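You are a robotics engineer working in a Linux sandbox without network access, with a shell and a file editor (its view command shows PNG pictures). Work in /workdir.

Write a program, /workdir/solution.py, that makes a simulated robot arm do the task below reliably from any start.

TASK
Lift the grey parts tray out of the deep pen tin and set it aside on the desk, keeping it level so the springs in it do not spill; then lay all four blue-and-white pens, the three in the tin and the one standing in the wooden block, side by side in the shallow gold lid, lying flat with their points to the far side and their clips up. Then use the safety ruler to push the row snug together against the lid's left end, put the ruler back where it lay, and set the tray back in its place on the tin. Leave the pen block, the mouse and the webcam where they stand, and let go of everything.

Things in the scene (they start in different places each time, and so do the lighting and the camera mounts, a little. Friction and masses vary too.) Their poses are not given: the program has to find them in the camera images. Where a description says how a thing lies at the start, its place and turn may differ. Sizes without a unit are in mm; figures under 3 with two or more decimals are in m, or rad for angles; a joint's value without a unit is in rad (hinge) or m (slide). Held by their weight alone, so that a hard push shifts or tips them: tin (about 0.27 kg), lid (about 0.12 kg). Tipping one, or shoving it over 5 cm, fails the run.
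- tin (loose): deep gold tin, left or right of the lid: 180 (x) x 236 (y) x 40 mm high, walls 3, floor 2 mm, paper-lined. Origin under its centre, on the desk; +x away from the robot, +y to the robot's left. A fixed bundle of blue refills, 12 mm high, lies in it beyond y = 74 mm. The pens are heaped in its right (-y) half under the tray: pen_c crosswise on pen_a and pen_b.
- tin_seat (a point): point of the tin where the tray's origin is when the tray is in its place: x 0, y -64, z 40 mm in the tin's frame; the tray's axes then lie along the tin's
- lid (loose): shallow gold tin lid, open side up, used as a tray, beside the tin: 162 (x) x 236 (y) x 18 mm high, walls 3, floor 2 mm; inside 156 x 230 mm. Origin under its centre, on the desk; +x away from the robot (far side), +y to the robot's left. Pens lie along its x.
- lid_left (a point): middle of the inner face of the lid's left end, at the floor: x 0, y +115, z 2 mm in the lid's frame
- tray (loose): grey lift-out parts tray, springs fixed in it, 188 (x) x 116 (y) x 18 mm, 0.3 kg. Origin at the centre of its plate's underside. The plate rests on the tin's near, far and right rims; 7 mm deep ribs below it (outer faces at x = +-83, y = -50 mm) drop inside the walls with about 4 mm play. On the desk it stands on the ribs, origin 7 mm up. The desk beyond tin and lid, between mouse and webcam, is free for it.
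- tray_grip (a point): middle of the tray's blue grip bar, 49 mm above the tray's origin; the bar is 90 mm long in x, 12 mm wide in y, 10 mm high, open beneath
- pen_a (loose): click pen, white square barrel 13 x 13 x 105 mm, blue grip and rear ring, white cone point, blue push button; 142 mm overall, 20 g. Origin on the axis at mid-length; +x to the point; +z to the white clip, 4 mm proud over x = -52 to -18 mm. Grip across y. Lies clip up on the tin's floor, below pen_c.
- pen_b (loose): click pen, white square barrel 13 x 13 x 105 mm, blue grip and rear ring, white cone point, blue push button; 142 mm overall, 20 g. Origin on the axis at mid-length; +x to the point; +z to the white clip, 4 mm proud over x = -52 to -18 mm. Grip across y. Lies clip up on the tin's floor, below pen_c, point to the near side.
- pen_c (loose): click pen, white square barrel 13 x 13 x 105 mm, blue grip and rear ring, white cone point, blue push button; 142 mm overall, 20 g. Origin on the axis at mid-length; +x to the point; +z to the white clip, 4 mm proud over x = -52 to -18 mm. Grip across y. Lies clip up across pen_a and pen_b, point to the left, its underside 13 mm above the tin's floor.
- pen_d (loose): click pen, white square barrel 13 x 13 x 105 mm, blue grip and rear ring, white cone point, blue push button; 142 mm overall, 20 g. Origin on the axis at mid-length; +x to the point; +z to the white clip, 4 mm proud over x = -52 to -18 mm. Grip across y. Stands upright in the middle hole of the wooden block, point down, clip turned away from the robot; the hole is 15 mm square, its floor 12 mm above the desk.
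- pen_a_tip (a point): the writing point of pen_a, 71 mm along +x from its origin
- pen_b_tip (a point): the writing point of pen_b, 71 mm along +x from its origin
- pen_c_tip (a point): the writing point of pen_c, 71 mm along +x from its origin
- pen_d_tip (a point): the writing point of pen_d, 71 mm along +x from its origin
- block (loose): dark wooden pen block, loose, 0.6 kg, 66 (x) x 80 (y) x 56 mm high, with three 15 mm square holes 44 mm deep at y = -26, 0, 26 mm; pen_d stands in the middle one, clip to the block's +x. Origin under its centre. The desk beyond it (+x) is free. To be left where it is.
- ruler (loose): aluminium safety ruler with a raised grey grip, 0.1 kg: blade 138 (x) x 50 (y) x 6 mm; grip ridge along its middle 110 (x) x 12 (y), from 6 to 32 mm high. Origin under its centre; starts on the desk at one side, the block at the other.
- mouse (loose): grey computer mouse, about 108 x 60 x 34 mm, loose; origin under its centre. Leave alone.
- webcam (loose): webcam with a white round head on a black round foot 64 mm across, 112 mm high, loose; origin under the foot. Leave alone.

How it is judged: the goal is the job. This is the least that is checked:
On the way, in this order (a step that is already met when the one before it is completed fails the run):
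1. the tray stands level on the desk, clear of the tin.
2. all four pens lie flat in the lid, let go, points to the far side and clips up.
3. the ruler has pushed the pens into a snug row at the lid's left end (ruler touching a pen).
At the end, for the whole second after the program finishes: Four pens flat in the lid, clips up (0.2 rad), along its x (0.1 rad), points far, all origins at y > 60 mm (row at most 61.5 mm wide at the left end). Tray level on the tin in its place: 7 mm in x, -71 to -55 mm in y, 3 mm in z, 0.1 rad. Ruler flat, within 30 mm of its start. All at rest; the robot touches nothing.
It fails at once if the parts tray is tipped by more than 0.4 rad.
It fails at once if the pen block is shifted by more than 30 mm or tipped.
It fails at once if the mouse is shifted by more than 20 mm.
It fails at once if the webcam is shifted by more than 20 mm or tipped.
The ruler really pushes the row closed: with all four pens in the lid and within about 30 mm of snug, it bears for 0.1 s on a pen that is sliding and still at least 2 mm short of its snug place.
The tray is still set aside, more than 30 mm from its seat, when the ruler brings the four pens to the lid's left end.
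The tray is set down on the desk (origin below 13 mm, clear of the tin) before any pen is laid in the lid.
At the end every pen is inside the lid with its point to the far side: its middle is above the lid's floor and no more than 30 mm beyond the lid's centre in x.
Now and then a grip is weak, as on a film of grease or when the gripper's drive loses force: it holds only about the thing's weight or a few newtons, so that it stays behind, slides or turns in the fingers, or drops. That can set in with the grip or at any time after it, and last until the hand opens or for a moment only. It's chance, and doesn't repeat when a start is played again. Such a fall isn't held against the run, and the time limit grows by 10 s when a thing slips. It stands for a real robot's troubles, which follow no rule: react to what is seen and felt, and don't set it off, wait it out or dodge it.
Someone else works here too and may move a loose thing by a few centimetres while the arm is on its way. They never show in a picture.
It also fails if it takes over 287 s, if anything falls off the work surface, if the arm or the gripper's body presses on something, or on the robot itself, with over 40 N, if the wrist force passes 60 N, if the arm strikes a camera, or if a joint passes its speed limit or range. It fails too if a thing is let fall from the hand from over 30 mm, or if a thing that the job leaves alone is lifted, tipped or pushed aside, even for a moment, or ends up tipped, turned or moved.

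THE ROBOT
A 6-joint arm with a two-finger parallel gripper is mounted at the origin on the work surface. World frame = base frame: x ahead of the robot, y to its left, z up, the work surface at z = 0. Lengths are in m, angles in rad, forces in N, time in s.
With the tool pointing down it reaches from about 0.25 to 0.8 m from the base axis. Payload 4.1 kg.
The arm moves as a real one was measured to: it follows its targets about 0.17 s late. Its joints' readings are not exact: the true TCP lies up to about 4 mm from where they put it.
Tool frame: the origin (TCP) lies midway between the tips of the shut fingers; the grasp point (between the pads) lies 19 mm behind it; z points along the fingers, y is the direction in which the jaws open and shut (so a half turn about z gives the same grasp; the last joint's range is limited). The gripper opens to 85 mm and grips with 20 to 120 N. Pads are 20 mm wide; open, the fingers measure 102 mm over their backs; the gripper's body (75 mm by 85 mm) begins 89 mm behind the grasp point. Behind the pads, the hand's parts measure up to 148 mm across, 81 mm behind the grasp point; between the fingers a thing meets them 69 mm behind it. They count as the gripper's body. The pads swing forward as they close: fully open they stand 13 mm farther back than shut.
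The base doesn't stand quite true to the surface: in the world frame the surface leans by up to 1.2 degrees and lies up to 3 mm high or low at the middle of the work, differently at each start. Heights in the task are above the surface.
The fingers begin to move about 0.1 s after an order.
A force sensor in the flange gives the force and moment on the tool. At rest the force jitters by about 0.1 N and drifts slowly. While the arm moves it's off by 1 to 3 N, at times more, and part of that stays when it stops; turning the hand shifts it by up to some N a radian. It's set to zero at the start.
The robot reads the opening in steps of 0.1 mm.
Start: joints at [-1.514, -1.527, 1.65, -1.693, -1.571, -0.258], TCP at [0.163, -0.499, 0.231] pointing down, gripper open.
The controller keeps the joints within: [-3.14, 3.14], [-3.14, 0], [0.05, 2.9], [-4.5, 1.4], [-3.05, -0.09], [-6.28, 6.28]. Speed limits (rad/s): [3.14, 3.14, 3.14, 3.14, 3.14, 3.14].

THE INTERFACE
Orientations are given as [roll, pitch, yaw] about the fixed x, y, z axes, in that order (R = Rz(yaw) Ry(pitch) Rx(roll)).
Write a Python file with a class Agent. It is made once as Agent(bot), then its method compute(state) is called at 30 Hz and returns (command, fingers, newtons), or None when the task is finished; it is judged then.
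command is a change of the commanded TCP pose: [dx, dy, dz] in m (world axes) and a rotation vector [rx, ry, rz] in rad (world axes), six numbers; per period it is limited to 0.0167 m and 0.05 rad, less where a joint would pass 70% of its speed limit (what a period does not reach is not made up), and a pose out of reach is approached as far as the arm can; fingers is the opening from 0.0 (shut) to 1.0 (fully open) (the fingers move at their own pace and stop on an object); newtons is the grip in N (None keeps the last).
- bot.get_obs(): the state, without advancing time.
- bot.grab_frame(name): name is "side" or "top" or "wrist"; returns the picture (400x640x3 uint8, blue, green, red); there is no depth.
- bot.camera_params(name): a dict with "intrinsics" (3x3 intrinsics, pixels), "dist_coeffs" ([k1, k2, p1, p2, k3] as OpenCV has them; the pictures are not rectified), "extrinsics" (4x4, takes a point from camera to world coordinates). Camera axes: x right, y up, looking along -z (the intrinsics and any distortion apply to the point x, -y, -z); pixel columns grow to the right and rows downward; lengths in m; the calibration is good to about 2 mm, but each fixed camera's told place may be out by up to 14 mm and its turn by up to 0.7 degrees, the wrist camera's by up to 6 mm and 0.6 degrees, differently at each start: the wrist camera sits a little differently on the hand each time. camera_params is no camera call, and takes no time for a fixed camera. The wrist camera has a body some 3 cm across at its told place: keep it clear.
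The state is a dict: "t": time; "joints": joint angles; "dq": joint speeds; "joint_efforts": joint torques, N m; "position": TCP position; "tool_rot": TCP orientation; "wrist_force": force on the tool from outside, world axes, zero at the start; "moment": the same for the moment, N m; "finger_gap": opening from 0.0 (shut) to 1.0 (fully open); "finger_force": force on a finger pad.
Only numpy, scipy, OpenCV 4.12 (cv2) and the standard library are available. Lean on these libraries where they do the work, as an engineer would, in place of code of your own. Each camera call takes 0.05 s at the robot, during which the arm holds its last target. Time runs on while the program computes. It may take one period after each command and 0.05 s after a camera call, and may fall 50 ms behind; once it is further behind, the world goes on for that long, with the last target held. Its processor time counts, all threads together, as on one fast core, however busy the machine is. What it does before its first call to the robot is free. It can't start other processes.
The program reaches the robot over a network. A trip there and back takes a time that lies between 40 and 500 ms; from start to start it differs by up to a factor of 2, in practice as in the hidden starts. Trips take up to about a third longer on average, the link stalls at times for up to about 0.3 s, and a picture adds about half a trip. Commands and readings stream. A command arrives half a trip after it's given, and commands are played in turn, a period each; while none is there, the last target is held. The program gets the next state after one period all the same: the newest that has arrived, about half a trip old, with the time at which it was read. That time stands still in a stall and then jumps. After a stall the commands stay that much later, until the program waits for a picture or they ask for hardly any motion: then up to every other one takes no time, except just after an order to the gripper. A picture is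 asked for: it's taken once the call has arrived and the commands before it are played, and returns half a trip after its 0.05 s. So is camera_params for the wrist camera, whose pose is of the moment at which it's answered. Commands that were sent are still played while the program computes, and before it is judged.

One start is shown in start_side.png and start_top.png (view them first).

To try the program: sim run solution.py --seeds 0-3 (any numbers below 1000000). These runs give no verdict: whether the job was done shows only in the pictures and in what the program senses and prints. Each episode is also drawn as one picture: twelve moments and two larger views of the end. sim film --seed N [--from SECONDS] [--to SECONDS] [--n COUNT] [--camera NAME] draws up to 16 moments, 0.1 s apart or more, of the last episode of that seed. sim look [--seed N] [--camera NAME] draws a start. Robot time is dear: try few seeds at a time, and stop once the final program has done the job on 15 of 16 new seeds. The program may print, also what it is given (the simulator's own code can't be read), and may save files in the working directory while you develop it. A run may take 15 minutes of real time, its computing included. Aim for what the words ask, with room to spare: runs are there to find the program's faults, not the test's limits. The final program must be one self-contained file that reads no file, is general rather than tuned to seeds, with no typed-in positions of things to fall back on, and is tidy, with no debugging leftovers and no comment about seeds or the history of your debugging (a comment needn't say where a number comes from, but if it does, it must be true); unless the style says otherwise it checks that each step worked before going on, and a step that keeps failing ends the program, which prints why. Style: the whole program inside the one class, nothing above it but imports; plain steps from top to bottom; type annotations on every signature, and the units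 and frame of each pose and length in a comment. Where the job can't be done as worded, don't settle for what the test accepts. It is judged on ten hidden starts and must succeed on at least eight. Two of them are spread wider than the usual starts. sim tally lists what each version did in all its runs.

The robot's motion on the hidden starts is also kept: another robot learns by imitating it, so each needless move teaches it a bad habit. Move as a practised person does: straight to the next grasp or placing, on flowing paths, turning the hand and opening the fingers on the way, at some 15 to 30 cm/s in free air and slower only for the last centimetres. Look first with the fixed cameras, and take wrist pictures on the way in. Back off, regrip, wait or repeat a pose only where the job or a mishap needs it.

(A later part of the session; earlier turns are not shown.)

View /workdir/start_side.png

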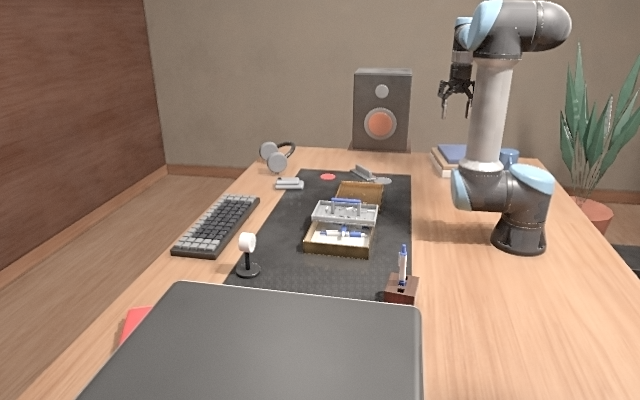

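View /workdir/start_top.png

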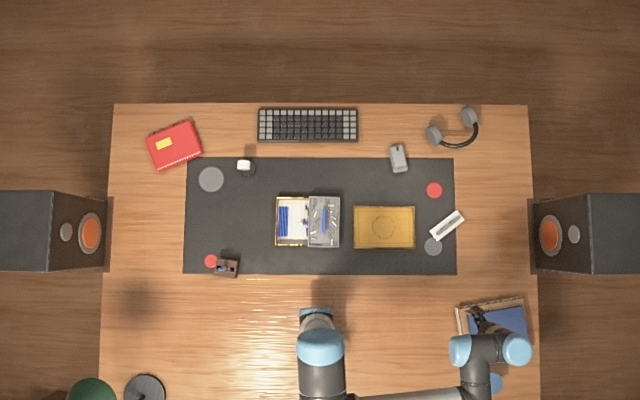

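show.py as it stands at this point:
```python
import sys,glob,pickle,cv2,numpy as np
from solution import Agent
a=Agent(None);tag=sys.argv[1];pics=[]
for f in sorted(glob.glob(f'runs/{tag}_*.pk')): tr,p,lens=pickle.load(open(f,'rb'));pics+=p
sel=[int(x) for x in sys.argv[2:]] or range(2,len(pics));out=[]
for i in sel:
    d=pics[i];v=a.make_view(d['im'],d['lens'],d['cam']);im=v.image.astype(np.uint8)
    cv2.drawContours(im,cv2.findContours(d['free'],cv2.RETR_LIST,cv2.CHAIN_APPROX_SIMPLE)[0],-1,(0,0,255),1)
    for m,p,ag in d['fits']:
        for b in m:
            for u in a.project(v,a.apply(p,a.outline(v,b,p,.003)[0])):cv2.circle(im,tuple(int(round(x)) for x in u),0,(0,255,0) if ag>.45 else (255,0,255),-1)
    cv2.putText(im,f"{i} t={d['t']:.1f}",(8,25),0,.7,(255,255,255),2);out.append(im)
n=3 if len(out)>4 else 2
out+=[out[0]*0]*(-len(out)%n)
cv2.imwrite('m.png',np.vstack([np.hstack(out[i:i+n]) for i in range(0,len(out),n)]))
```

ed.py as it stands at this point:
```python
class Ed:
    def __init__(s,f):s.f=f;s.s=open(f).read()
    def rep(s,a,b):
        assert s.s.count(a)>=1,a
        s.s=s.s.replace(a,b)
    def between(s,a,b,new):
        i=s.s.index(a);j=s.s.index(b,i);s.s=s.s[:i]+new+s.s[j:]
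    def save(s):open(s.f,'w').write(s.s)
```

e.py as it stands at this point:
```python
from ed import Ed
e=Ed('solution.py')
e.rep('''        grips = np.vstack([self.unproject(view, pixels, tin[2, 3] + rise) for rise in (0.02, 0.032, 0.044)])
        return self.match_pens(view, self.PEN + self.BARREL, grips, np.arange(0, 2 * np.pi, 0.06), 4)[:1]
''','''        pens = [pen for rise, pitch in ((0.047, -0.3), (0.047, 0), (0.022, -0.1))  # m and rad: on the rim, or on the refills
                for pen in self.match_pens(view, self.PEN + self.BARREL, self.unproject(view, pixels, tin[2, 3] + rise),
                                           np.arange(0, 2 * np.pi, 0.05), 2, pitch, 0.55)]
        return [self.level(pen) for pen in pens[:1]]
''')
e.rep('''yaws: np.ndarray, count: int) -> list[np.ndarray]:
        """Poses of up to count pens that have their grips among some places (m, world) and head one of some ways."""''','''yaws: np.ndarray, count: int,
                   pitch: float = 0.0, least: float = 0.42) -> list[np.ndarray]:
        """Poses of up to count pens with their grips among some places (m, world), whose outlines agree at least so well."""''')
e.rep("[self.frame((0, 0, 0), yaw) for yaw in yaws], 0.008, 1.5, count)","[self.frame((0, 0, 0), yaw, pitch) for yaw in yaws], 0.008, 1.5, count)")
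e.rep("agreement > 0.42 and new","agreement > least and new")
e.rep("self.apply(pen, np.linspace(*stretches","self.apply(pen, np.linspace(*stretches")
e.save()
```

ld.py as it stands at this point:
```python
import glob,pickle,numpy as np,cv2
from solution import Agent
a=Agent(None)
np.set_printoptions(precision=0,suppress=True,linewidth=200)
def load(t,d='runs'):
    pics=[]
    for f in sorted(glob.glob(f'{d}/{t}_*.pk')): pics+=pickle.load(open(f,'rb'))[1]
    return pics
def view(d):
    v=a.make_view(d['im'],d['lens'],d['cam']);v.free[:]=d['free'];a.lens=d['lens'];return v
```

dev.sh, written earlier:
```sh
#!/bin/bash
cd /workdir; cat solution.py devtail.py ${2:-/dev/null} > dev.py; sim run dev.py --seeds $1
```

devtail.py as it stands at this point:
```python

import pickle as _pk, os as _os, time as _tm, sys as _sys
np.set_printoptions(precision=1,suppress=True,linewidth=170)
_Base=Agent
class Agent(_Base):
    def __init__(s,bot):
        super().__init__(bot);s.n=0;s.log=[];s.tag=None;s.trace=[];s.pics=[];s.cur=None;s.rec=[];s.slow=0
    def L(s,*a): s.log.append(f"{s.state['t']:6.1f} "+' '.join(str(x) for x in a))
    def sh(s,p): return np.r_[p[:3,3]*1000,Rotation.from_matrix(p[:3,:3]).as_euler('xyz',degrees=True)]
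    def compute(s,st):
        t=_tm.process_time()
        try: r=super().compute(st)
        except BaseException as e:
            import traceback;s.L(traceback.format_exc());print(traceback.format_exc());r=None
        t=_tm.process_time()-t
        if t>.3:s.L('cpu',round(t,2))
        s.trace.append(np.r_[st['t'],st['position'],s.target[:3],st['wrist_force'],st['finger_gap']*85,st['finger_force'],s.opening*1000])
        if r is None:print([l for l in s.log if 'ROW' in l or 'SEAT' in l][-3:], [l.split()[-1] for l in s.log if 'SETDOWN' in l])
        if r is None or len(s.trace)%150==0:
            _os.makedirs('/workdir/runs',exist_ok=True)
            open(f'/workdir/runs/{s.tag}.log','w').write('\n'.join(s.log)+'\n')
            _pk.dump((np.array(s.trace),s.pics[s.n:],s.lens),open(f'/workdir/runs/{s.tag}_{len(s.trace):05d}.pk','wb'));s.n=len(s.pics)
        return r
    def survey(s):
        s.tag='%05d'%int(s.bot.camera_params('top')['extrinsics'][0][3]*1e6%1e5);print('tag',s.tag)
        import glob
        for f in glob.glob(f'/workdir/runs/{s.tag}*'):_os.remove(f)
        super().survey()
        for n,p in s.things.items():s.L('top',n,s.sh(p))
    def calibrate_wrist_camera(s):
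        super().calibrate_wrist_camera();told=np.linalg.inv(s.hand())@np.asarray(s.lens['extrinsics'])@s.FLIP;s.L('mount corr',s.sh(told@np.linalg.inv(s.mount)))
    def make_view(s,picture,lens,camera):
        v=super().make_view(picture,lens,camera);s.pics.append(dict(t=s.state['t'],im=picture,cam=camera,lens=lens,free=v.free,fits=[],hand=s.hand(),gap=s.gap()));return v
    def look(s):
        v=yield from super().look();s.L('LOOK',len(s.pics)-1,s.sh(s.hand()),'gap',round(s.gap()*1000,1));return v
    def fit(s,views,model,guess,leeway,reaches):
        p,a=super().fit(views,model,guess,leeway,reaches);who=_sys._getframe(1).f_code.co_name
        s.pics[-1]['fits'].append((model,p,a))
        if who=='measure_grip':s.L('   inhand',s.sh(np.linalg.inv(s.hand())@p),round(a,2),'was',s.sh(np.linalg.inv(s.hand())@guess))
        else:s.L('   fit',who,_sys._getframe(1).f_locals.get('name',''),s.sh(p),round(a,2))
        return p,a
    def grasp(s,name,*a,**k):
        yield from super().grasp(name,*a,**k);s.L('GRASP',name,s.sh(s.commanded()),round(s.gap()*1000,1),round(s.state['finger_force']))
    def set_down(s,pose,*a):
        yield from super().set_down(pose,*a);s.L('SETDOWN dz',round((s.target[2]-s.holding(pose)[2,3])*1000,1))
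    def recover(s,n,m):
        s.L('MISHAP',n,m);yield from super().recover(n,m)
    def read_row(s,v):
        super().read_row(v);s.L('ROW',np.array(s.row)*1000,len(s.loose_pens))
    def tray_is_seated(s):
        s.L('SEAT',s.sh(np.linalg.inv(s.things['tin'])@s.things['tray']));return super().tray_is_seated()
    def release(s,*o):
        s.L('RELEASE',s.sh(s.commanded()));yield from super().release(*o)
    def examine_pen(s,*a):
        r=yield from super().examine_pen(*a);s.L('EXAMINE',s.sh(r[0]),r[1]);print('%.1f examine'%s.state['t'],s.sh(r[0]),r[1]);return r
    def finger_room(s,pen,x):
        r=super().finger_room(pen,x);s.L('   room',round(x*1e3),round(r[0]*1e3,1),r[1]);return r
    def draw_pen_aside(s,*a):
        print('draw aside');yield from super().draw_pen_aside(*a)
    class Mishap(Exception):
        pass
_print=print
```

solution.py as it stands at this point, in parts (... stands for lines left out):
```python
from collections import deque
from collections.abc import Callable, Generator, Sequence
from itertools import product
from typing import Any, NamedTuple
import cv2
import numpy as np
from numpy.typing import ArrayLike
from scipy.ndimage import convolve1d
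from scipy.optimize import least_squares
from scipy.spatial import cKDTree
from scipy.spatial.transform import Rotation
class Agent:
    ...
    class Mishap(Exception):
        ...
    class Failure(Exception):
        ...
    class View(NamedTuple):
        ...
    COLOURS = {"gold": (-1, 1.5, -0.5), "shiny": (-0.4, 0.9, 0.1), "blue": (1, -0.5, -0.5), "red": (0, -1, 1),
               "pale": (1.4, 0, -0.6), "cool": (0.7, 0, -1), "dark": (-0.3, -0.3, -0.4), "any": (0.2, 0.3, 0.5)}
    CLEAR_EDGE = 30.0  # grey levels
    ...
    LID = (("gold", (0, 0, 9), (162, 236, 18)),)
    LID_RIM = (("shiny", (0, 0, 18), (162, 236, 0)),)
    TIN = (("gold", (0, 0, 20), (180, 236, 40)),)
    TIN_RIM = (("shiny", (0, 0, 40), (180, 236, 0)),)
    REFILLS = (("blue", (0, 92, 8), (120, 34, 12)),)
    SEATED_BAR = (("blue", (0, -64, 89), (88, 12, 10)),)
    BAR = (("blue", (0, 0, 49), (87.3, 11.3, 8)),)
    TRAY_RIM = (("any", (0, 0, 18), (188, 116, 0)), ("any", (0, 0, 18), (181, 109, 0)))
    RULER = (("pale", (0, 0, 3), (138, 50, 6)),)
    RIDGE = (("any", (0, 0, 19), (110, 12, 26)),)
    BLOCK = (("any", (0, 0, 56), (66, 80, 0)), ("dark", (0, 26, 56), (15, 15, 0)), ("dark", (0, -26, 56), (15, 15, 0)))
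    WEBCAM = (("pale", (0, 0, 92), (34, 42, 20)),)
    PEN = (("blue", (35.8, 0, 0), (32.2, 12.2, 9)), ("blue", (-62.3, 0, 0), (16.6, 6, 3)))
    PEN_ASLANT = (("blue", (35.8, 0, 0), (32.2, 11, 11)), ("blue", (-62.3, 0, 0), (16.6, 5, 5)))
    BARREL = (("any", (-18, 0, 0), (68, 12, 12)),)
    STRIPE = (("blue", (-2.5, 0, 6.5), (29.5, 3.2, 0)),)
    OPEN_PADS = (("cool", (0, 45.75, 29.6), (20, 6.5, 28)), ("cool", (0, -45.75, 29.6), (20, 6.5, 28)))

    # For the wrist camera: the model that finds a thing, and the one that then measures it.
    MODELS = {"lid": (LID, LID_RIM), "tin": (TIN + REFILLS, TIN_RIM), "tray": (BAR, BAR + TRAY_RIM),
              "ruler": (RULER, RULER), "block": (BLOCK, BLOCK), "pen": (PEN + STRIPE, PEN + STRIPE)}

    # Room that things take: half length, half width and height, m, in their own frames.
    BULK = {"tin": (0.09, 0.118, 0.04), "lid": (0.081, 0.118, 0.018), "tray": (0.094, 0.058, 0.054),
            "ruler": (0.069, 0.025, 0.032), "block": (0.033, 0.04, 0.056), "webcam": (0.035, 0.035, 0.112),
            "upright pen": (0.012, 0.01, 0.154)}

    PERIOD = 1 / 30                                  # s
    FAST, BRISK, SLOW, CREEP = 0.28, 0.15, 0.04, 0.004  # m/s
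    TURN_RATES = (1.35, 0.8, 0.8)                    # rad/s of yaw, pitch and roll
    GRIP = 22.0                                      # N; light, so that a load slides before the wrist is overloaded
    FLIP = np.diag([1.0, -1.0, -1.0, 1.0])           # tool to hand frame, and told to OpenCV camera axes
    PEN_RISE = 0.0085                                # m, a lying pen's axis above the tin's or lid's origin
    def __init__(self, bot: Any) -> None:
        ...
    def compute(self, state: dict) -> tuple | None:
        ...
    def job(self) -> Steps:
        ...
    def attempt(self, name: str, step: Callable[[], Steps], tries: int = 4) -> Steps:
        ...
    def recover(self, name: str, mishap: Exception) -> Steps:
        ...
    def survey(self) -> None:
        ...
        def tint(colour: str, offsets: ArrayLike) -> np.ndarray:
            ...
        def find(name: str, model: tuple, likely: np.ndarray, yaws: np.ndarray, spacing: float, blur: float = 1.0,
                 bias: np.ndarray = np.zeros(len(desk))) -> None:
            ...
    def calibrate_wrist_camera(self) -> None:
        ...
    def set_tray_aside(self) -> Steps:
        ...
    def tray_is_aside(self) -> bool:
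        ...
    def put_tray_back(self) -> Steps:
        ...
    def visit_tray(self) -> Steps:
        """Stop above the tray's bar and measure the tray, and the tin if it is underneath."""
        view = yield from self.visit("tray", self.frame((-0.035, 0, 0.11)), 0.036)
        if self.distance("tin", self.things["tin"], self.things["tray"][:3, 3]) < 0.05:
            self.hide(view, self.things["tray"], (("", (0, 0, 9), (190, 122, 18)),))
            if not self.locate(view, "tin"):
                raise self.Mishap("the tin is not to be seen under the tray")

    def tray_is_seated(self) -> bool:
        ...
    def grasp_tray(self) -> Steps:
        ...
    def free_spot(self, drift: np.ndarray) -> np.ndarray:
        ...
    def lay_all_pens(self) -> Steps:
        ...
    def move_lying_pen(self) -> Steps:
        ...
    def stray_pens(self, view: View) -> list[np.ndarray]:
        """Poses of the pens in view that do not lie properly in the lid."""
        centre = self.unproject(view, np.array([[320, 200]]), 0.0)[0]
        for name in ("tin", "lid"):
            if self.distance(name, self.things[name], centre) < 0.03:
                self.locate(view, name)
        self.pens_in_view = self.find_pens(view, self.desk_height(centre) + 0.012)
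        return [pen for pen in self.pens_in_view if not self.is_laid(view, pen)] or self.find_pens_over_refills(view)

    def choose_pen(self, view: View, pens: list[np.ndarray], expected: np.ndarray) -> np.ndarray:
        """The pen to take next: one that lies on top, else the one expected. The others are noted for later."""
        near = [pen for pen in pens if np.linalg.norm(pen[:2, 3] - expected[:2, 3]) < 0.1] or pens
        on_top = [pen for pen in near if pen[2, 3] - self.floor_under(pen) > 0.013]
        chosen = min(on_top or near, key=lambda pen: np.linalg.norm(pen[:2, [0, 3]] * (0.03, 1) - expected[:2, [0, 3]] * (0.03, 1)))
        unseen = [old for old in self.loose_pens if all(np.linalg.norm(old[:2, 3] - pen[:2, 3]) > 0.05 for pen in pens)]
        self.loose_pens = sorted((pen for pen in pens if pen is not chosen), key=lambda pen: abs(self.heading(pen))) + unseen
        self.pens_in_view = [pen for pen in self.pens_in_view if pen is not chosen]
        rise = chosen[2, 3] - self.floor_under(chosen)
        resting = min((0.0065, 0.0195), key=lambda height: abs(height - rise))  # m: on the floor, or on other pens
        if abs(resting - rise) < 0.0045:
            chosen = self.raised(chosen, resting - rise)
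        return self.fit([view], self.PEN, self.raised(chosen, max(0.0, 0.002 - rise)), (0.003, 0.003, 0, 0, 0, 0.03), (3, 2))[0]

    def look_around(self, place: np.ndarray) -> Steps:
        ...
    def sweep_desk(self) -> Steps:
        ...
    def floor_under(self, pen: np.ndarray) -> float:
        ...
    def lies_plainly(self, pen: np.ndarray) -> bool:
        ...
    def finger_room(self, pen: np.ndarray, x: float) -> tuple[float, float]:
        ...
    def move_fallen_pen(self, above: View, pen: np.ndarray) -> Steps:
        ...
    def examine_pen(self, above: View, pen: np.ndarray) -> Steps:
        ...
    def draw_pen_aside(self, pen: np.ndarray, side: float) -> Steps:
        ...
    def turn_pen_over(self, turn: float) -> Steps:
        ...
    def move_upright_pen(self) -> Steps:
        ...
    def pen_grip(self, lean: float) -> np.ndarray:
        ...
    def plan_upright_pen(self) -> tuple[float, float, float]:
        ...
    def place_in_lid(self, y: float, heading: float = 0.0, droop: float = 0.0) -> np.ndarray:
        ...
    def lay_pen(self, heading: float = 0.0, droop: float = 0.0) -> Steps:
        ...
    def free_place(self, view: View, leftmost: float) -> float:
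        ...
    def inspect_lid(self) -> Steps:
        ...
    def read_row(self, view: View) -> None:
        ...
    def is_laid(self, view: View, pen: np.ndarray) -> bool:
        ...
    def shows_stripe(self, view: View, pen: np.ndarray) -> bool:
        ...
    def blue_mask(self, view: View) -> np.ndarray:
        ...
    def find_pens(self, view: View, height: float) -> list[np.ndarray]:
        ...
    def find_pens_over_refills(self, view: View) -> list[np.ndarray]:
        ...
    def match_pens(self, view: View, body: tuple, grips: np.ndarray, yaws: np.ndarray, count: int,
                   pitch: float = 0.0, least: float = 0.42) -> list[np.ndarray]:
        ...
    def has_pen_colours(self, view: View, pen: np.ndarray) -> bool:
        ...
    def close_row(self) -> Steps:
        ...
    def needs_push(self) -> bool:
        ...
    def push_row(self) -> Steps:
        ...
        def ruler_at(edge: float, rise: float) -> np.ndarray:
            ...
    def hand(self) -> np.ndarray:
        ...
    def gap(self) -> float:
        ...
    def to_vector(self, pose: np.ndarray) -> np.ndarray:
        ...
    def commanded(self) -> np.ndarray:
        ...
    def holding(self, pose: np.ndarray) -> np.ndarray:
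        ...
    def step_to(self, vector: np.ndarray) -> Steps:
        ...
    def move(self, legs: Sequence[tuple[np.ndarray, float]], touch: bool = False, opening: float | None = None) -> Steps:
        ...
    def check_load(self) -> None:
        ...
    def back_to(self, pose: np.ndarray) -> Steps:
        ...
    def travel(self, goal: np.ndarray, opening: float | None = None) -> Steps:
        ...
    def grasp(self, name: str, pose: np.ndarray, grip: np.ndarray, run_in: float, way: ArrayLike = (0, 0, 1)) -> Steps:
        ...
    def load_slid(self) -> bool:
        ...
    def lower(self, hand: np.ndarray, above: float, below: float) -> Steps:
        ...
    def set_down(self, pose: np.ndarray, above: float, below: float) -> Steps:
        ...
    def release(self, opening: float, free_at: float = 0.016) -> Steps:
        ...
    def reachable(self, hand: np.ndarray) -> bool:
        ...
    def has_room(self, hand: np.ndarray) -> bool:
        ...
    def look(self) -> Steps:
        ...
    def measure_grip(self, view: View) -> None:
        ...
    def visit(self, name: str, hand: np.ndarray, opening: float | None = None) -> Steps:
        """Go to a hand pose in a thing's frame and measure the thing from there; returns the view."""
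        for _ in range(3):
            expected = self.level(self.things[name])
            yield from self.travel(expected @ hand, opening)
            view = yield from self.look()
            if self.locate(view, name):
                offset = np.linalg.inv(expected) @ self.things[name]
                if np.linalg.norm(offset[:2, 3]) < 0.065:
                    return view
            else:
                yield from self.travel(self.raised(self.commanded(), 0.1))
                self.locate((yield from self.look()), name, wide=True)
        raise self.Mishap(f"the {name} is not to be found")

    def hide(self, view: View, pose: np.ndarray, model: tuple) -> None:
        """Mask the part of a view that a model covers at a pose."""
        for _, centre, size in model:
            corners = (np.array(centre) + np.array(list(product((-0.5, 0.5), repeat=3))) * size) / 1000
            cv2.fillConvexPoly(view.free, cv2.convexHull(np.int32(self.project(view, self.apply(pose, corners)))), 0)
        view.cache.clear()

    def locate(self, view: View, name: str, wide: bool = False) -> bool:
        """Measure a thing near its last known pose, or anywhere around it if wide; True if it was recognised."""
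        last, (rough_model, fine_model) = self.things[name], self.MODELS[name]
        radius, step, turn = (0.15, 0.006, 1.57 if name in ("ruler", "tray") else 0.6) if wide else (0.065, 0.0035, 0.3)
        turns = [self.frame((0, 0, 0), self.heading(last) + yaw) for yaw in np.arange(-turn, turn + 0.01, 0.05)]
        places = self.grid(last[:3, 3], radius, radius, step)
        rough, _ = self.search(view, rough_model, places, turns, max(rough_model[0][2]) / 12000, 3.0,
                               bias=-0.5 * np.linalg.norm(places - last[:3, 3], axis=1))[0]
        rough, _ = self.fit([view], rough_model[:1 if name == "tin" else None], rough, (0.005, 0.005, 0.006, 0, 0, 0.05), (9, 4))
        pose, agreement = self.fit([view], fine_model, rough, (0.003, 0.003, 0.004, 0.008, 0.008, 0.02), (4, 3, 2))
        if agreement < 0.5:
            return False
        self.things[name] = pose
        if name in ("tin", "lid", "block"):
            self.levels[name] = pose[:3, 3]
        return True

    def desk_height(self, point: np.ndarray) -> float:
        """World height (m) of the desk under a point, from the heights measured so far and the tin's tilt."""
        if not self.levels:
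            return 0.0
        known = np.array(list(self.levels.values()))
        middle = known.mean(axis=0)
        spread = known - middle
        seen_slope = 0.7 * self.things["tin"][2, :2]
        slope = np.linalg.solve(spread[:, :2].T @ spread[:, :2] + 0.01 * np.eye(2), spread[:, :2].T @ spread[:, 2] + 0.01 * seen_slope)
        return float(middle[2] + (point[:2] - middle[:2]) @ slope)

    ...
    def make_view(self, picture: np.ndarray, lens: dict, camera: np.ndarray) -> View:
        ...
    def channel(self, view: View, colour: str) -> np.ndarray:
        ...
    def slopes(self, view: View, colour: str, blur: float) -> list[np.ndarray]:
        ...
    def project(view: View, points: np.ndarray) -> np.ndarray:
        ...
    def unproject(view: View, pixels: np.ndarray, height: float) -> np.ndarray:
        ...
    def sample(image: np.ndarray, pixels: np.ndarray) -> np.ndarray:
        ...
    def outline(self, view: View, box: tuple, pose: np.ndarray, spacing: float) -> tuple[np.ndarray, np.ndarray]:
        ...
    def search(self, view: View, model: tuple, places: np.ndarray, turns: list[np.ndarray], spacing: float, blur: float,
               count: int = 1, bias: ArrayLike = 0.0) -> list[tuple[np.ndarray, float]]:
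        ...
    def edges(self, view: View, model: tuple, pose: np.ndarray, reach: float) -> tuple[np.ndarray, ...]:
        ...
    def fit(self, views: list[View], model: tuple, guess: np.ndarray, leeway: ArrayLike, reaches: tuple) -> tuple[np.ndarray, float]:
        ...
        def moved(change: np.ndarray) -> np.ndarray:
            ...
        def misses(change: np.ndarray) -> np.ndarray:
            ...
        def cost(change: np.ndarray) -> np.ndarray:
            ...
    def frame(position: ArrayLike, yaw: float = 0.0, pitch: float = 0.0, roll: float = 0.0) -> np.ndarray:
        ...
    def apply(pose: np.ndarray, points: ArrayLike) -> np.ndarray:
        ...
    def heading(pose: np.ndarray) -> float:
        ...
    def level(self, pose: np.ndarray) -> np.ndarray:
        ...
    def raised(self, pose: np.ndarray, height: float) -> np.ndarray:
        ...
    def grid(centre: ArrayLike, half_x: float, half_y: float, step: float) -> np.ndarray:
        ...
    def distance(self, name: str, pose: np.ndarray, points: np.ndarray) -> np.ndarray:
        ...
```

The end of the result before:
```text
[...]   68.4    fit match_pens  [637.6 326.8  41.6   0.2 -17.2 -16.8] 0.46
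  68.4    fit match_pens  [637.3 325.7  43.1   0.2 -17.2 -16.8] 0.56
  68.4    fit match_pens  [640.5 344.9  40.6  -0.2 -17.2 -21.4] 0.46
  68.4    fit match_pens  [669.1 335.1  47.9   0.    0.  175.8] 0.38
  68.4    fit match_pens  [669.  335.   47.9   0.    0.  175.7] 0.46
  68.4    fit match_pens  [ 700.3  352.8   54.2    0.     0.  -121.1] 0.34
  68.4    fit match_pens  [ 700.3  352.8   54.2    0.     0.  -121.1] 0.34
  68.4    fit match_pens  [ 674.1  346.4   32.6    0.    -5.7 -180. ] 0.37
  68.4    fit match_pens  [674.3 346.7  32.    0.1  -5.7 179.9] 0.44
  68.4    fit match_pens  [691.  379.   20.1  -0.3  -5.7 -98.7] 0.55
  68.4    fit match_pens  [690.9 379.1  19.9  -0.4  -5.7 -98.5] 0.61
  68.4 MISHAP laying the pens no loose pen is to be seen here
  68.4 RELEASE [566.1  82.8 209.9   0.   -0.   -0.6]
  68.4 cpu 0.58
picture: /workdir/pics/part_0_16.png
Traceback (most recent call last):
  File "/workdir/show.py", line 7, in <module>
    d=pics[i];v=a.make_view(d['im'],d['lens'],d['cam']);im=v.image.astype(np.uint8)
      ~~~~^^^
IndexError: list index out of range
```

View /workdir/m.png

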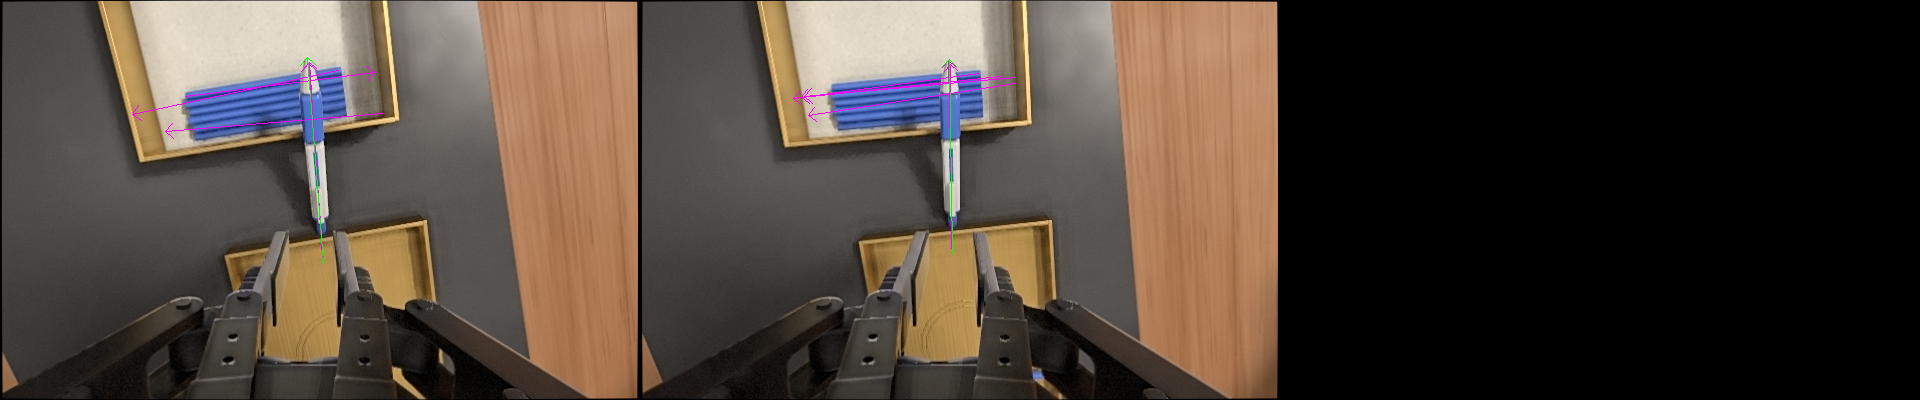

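```bash
cd /workdir && python3 show.py 19027 5 7 8 9; grep "locate" runs/19027.log | head -12; grep -h "fit locate" runs*/*.log | awk '{print $4, $NF}' | awk 'NR%2==0' | awk '{k=$1" "int($2*10)/10; c[k]++} END{for(k in c)print k,c[k]}' | sort
```

View /workdir/m.png

View /workdir/pics/part_0_16.png

```text
   4.3    fit locate tray [523.1  77.5  41.2   0.    0.   -1.8] 0.95
   4.3    fit locate tray [524.2  77.   43.9  -0.3   0.1  -1.5] 0.98
   4.3    fit locate tin [525.4 141.    4.4   0.    0.   -1.6] 0.93
   4.3    fit locate tin [525.4 141.4   4.1  -0.2   0.   -1.6] 1.0
  12.7    fit locate tin [526.9 140.1   4.9   0.    0.   -1.7] 1.0
  12.7    fit locate tin [526.8 139.9   4.5  -0.3  -0.3  -1.5] 1.0
  16.8    fit locate lid [ 540.2 -164.4   -1.1    0.     0.     4.2] 0.68
  16.8    fit locate lid [ 539.8 -165.4   -3.    -0.2    0.     4.2] 0.87
  20.6    fit locate tin [525.4 141.2   4.6   0.    0.   -1.5] 1.0
  20.6    fit locate tin [525.2 141.3   4.7  -0.2   0.1  -1.6] 1.0
  26.0    fit locate lid [ 542.1 -201.2   -3.5    0.     0.     4.1] 0.57
  26.0    fit locate lid [ 541.7 -198.7   -5.    -0.4    0.     4.1] 0.86
block 0.7 3
block 0.8 9
block 0.9 7
lid 0.5 2
lid 0.6 5
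lid 0.7 5
lid 0.8 5
lid 0.9 6
lid 1 169
ruler 0.8 1
ruler 0.9 1
ruler 1 15
tin 0.8 1
tin 0.9 21
tin 1 127
tray 0.9 46
tray 1 13
```

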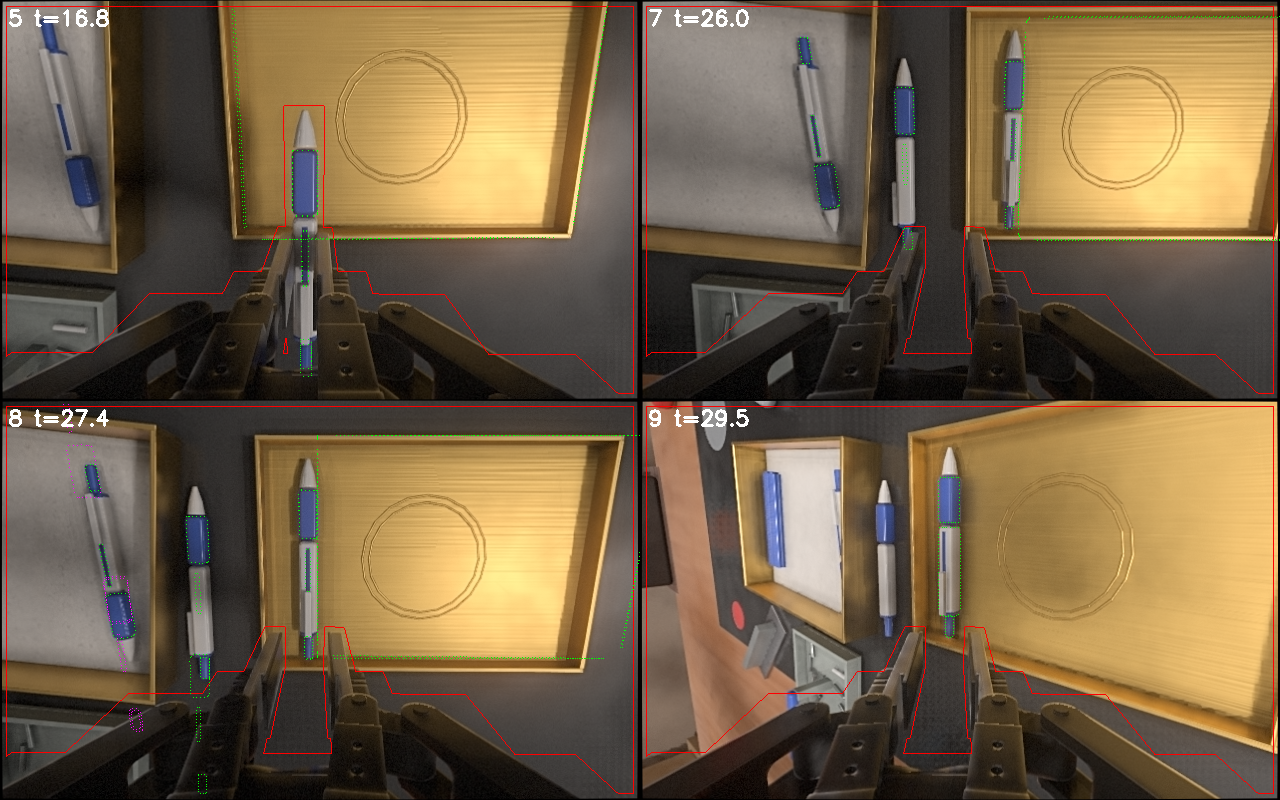

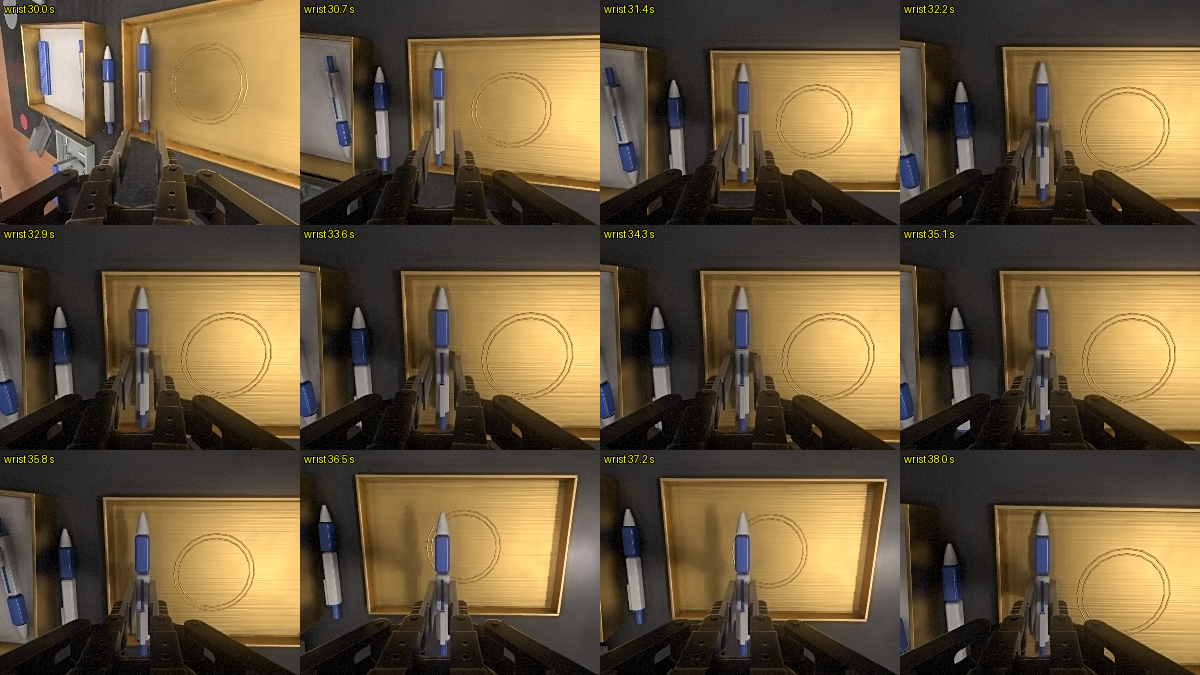

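```bash
cd /workdir && cat > e.py <<'E'
from ed import Ed
e=Ed('solution.py')
e.between('''    def locate(''','''    def desk_height''','''    def locate(self, view: View, name: str, wide: bool = False, least: float = 0.0) -> bool:
        """Measure a thing near its last known pose, or anywhere around it if wide; True if it was recognised.

        least is the share of its outline that must agree, where more is wanted than usual.
        """
        last, (rough_model, fine_model, usual) = self.things[name].copy(), self.MODELS[name]
        if name != "tray":
            last[2, 3] = self.levels[name][2] if name in self.levels else self.desk_height(last[:3, 3])
        radius, step, turn = (0.15, 0.006, 1.57 if name in ("ruler", "tray") else 0.6) if wide else (0.065, 0.0035, 0.3)
        turns = [self.frame((0, 0, 0), self.heading(last) + yaw) for yaw in np.arange(-turn, turn + 0.01, 0.05)]
        best, best_agreement = last, 0.0
        for rise in (0, 0.006, -0.006):  # m
            places = self.grid(last[:3, 3] + (0, 0, rise), radius, radius, step)
            rough, _ = self.search(view, rough_model, places, turns, max(rough_model[0][2]) / 12000, 3.0,
                                   bias=-0.5 * np.linalg.norm(places[:, :2] - last[:2, 3], axis=1))[0]
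            rough, _ = self.fit([view], rough_model[:1 if name == "tin" else None], rough, (0.005, 0.005, 0.006, 0, 0, 0.05), (9, 4))
            pose, agreement = self.fit([view], fine_model, rough, (0.003, 0.003, 0.004, 0.008, 0.008, 0.02), (4, 3, 2))
            if agreement > best_agreement:
                best, best_agreement = pose, agreement
            if agreement > usual + 0.18:
                break
        if best_agreement < max(usual, least):
            return False
        self.things[name] = best
        if name in ("tin", "lid", "block"):
            self.levels[name] = best[:3, 3]
        return True

''')
e.between('''    # For the wrist camera: the model''','''    # Room that''','''    # For the wrist camera: the model that finds a thing, the one that then measures it, and the share that must agree.
    MODELS = {"lid": (LID, LID_RIM, 0.78), "tin": (TIN + REFILLS, TIN_RIM, 0.75), "tray": (BAR, BAR + TRAY_RIM, 0.6),
              "ruler": (RULER, RULER, 0.6), "block": (BLOCK, BLOCK, 0.55), "pen": (PEN + STRIPE, PEN + STRIPE, 0.5)}

''')
e.rep('''                self.locate(view, name)
        self.pens''','''                self.locate(view, name, least=0.95)
        self.pens''')
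e.rep('''        return [pen for pen in self.pens_in_view if not self.is_laid(view, pen)] or self.find_pens_over_refills(view)
''','''        central = [pen for pen in self.pens_in_view if np.linalg.norm(pen[:2, 3] - centre[:2]) < 0.55 * view.eye[2]]
        return [pen for pen in central if not self.is_laid(view, pen)] or self.find_pens_over_refills(view)
''')
e.rep("self.floor_under(pen) > 0.013]","self.floor_under(pen) > 0.016]")
e.rep('''abs(height - rise))  # m: on the floor, or on other pens
        if abs(resting - rise) < 0.0045:''','''abs(height + 0.002 - rise))  # m: on the floor, or on other pens
        if -0.0045 < rise - resting < 0.009:  # one view tends to put a pen too high''')
e.save()
E
python3 e.py; cat > lt.py <<'E'
from ld import *
import os,sys,time
np.set_printoptions(precision=1)
num=lambda l:np.array(l[l.index('[')+1:l.index(']')].split(),float)
pose=lambda n:a.frame(n[:3]/1000,*np.radians(n[[5,4,3]]))
rng=np.random.default_rng(0);st={}
for D in sys.argv[1:]:
  for f in glob.glob(D+'/*.log'):
    t=os.path.basename(f)[:5];L=open(f).read().split('\n');P=load(t,D)
    for k,l in enumerate(L):
        if 'LOOK' in l:i=int(l.split()[2])
        if 'fit locate' in l and 'fit locate' in L[k-1] and l.split()[3]==L[k-1].split()[3] and i<len(P) and i<22:
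            name=l.split()[3];T=pose(num(l));ag=float(l.split()[-1])
            if ag<.7 or name=='tray':continue
            v=view(P[i]);
            for dz in(-.006,.006):
                g=a.level(T);g[:3,3]+=(*rng.uniform(-.025,.025,2),dz);a.things={name:g};a.levels={name:g[:3,3]}
                t0=time.time();ok=a.locate(v,name);t0=time.time()-t0;e=(a.things[name]-T)[:3,3]*1e3
                st.setdefault(name,[]).append((e[2],t0))
                if not ok or np.abs(e).max()>2.5:print(D,t,i,name,ag,dz,ok,e)
for n,v in st.items():print(n,len(v),np.percentile(np.abs(v),[50,95],axis=0).T.round(2).tolist())
E
python3 lt.py runs runs1 runs2
```

```text
runs 36550 2 tin 1.0 -0.006 True [-1.5  3.5 -5.6]
runs 36550 2 tin 1.0 0.006 True [ 1.1 -2.7  4.3]
runs 19027 5 lid 0.87 -0.006 True [ -5.6  13.1 -13.9]
runs 19027 5 lid 0.87 0.006 True [ 3.   7.8 10.3]
runs 19027 8 lid 0.71 -0.006 False [12.9 -0.1 -6. ]
runs 19027 8 lid 0.71 0.006 False [ 1.5 14.3  6. ]
runs 05843 7 tin 1.0 0.006 True [ 2.7 -0.1  5.6]
runs1 28771 2 tin 1.0 0.006 True [ 3.3 -7.1 11. ]
runs1 17778 13 lid 1.0 -0.006 True [ 5.3 -5.1 -6.1]
runs1 17778 13 lid 1.0 0.006 True [-5.2  5.2  6. ]
runs2 64513 8 lid 1.0 -0.006 True [-1.6 -0.4 -5.9]
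runs2 64513 8 lid 1.0 0.006 True [1.5 0.4 6. ]
tin 224 [[0.03, 0.1], [0.03, 0.06]]
lid 254 [[0.02, 0.06], [0.02, 0.02]]
block 32 [[0.03, 0.07], [0.03, 0.04]]
ruler 30 [[0.03, 0.07], [0.02, 0.02]]
```

```bash
cd /workdir && cat > e.py <<'E'
from ed import Ed
e=Ed('solution.py')
e.between('''        best, best_agreement = last, 0.0''','''    def desk_height''','''        fits = []
        for rise in (-0.006, 0, 0.006):  # m; from a wrong height the fit can settle on the foot of a wall
            places = self.grid(last[:3, 3] + (0, 0, rise), radius, radius, step)
            rough, _ = self.search(view, rough_model, places, turns, max(rough_model[0][2]) / 12000, 3.0,
                                   bias=-0.5 * np.linalg.norm(places[:, :2] - last[:2, 3], axis=1))[0]
            rough, _ = self.fit([view], rough_model[:1 if name == "tin" else None], rough, (0.005, 0.005, 0.006, 0, 0, 0.05), (9, 4))
            fits.append(self.fit([view], fine_model, rough, (0.003, 0.003, 0.004, 0.008, 0.008, 0.02), (4, 3, 2)))
        pose, agreement = max(fits, key=lambda fit: fit[1] - 8 * abs(fit[0][2, 3] - last[2, 3]))
        if agreement < max(usual, least):
            return False
        self.things[name] = pose
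        if name in ("tin", "lid", "block"):
            self.levels[name] = pose[:3, 3]
        return True

''')
e.rep('''            self.hide(view, self.things["tray"], (("", (0, 0, 9), (190''','''            self.levels.setdefault("tin", self.apply(self.things["tray"], (0, 0.064, -0.04)))
            self.hide(view, self.things["tray"], (("", (0, 0, 9), (190''')
e.save()
d=Ed('devtail.py')
d.rep("        else:s.L('   fit'","        elif who!='locate':s.L('   fit'")
d.rep("    def grasp(s,name","""    def locate(s,v,name,*a,**k):
        n=len(s.pics[-1]['fits']);r=super().locate(v,name,*a,**k);f=s.pics[-1]['fits'];g=f[n+1::2]
        keep=[x for x in g if x[1] is s.things[name]] or g[:1];s.pics[-1]['fits']=f[:n]+keep
        s.L('   locate',name,s.sh(s.things[name]),r,' '.join('%.1f/%.2f'%(x[1][2,3]*1e3,x[2]) for x in g));return r
    def grasp(s,name""")
d.save()
E
python3 e.py; sed -i 's/(-.006,.006)/(-.004,.004)/' lt.py; python3 lt.py runs runs1 runs2;  python3 - <<'E'
from ld import *
np.set_printoptions(precision=1)
v=view(load('19027')[5])
for z in range(-3,13,2):
    g=a.frame((.53,-.16,z/1e3),.06);a.things={'lid':g};a.levels={'lid':g[:3,3]};print(z,a.locate(v,'lid'),a.things['lid'][:3,3]*1e3)
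E
```

```text
runs 36550 2 tin 1.0 -0.004 True [-1.4  3.3 -5.2]
runs 36550 2 tin 1.0 0.004 True [ 0.8 -1.9  3.1]
runs 19027 5 lid 0.87 -0.004 True [ -5.6  13.1 -13.9]
runs 19027 5 lid 0.87 0.004 True [ 3.   7.8 10.2]
runs 19027 8 lid 0.71 -0.004 False [12.9 -0.1 -4. ]
runs 19027 8 lid 0.71 0.004 False [ 1.5 14.3  4. ]
runs1 28771 2 tin 1.0 0.004 True [ 2.1 -4.6  7. ]
runs1 17778 13 lid 1.0 -0.004 True [ 2.3 -2.3 -2.6]
runs1 17778 13 lid 1.0 0.004 True [-4.6  4.6  5.4]
runs2 64513 8 lid 1.0 -0.004 True [-1.1 -0.3 -4.1]
runs2 64513 8 lid 1.0 0.004 True [0.8 0.2 3. ]
tin 224 [[0.03, 0.08], [0.09, 0.11]]
lid 254 [[0.03, 0.06], [0.06, 0.08]]
block 32 [[0.02, 0.09], [0.09, 0.11]]
ruler 30 [[0.02, 0.07], [0.05, 0.06]]
-3 True [ 542.8 -157.6    7.3]
-1 True [ 542.8 -157.6    7.3]
1 True [ 542.8 -157.6    7.3]
3 True [ 542.8 -157.6    7.2]
5 True [ 542.8 -157.6    7.3]
7 True [ 542.8 -157.6    7.3]
9 True [ 542.8 -157.6    7.3]
11 True [ 542.8 -157.6    7.3]
```

```bash
cd /workdir && mkdir -p runs4; mv runs/* runs4; ./dev.sh 16 x.py; (cat drop.py; echo "SALT=0;WHICH=[('tray',1),('tray',2),('ruler',1),('ruler',1)];RANGE=(22,75)") > y.py; ./dev.sh 20-25 y.py
```

```text
seed 16: ran (107.54 s, 2.48 s of it while the program computed)
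  peaks (forces smoothed over 0.04 s; joint_speed as a share of its limit): {'wrist_N': 21.95, 'joint_speed': 0.51}; upsets: ['lid was moved 20 mm at 2.7 s']
  printed:
    tag 19027
    will drop ('pen', 2) 33
    24.8 s, laying the pens: the pen slipped out of the fingers
    28.9 examine [510.1  -0.9  10.6   0.   -0.4   2.7] 1.0
    45.7 examine [ 583.3   54.5   52.3   -0.    -0.6 -135.5] 0
    ['  91.9 ROW [109.3  69.9  95.5  83.3] 0', '  98.8 SEAT [-217.2  -40.9    6.9   -0.2    0.5    0.1]', ' 106.0 SEAT [  0.9 -62.1  39.4   0.    0.4  -0.1]'] ['-0.5', '0.2', '0.5']
seed 16 drawn, picture: /workdir/pics/film_37_16.png
1 run
seed 20: ran (80.05 s, 3.92 s of it while the program computed)
  peaks (forces smoothed over 0.04 s; joint_speed as a share of its limit): {'wrist_N': 4.76, 'joint_speed': 0.49}; upsets: ['lid was moved 26 mm at 2.1 s']
  printed:
    tag 23300
    will drop ('ruler', 1) 50
    52.2 s, closing the row: the ruler slipped out of the fingers
    61.0 s, closing the row: the ruler is not to be found
    69.7 s, closing the row: the ruler is not to be found
    78.5 s, closing the row: the ruler is not to be found
    Stopped at 78.3 s: closing the row failed 4 times
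    ['  45.4 ROW [64.3 92.3 37.2 10. ] 0'] ['2.4']
seed 21: ran (81.43 s, 2.33 s of it while the program computed)
  peaks (forces smoothed over 0.04 s; joint_speed as a share of its limit): {'wrist_N': 12.99, 'joint_speed': 0.53}
  printed:
    tag 71167
    will drop ('tray', 1) 32
    7.4 s, setting the tray aside: the tray slipped out of the fingers
    ['  65.9 ROW [ 70.6 108.9  95.6  82.6] 0', '  73.2 SEAT [-214.4  -63.3    6.3   -1.    -0.5   -2. ]', '  79.9 SEAT [  1.1 -62.3  40.2  -0.6  -0.1   0.1]'] ['2.9', '0.3', '1.4']
seed 22: ran (69.83 s, 1.94 s of it while the program computed)
  peaks (forces smoothed over 0.04 s; joint_speed as a share of its limit): {'wrist_N': 11.38, 'joint_speed': 0.42}
  printed:
    tag 22657
    will drop ('ruler', 1) 53
    54.9 s, closing the row: the ruler slipped out of the fingers
    61.4 s, closing the row: the fingers closed to 0 mm on the ruler
    64.8 s, closing the row: the fingers closed to 0 mm on the ruler
    68.1 s, closing the row: the fingers closed to 0 mm on the ruler
    Stopped at 68.4 s: closing the row failed 4 times
    ['  48.1 ROW [93.  64.2 36.2  9.4] 0'] ['0.6']
seed 23: ran (36.14 s, 2.95 s of it while the program computed)
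  peaks (forces smoothed over 0.04 s; joint_speed as a share of its limit): {'wrist_N': 3.64, 'joint_speed': 0.23}
  printed:
    tag 19922
    will drop ('tray', 1) 24
    6.4 s, setting the tray aside: the tray slipped out of the fingers
    15.8 s, setting the tray aside: the tray is not to be found
    25.2 s, setting the tray aside: the tray is not to be found
    34.6 s, setting the tray aside: the tray is not to be found
    Stopped at 34.3 s: setting the tray aside failed 4 times
    [] []
seed 24: stopped at 60.08 s: the force at the wrist passed 60 N (60.08 s, 1.97 s of it while the program computed)
  peaks (forces smoothed over 0.04 s; joint_speed as a share of its limit): {'wrist_N': 64.65, 'joint_speed': 0.49}; upsets: ['lid was moved 35 mm at 2.6 s']
  printed:
    tag 08220
    15.8 s, laying the pens: the pen slipped out of the fingers
    will drop ('ruler', 1) 72
    59.9 s, closing the row: the ruler slipped out of the fingers
seed 25: ran (80.78 s, 2.33 s of it while the program computed)
  peaks (forces smoothed over 0.04 s; joint_speed as a share of its limit): {'wrist_N': 10.11, 'joint_speed': 0.54}
  printed:
    tag 40685
    will drop ('ruler', 1) 23
    52.8 s, closing the row: the ruler slipped out of the fingers
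    ['  65.7 ROW [108.7  95.4  82.5  69.9] 0', '  72.6 SEAT [-216.5  -48.7    6.5    0.5   -0.6    0. ]', '  79.3 SEAT [  0.8 -61.6  38.3   0.2  -0.2   0.1]'] ['0.3', '-0.5', '-0.4']
seed 20 drawn, picture: /workdir/pics/film_43_20.png
seed 21 drawn, picture: /workdir/pics/film_43_21.png
seed 22 drawn, picture: /workdir/pics/film_43_22.png
seed 23 drawn, picture: /workdir/pics/film_43_23.png
seed 24 drawn, picture: /workdir/pics/film_43_24.png
seed 25 drawn, picture: /workdir/pics/film_43_25.png
6 run
```

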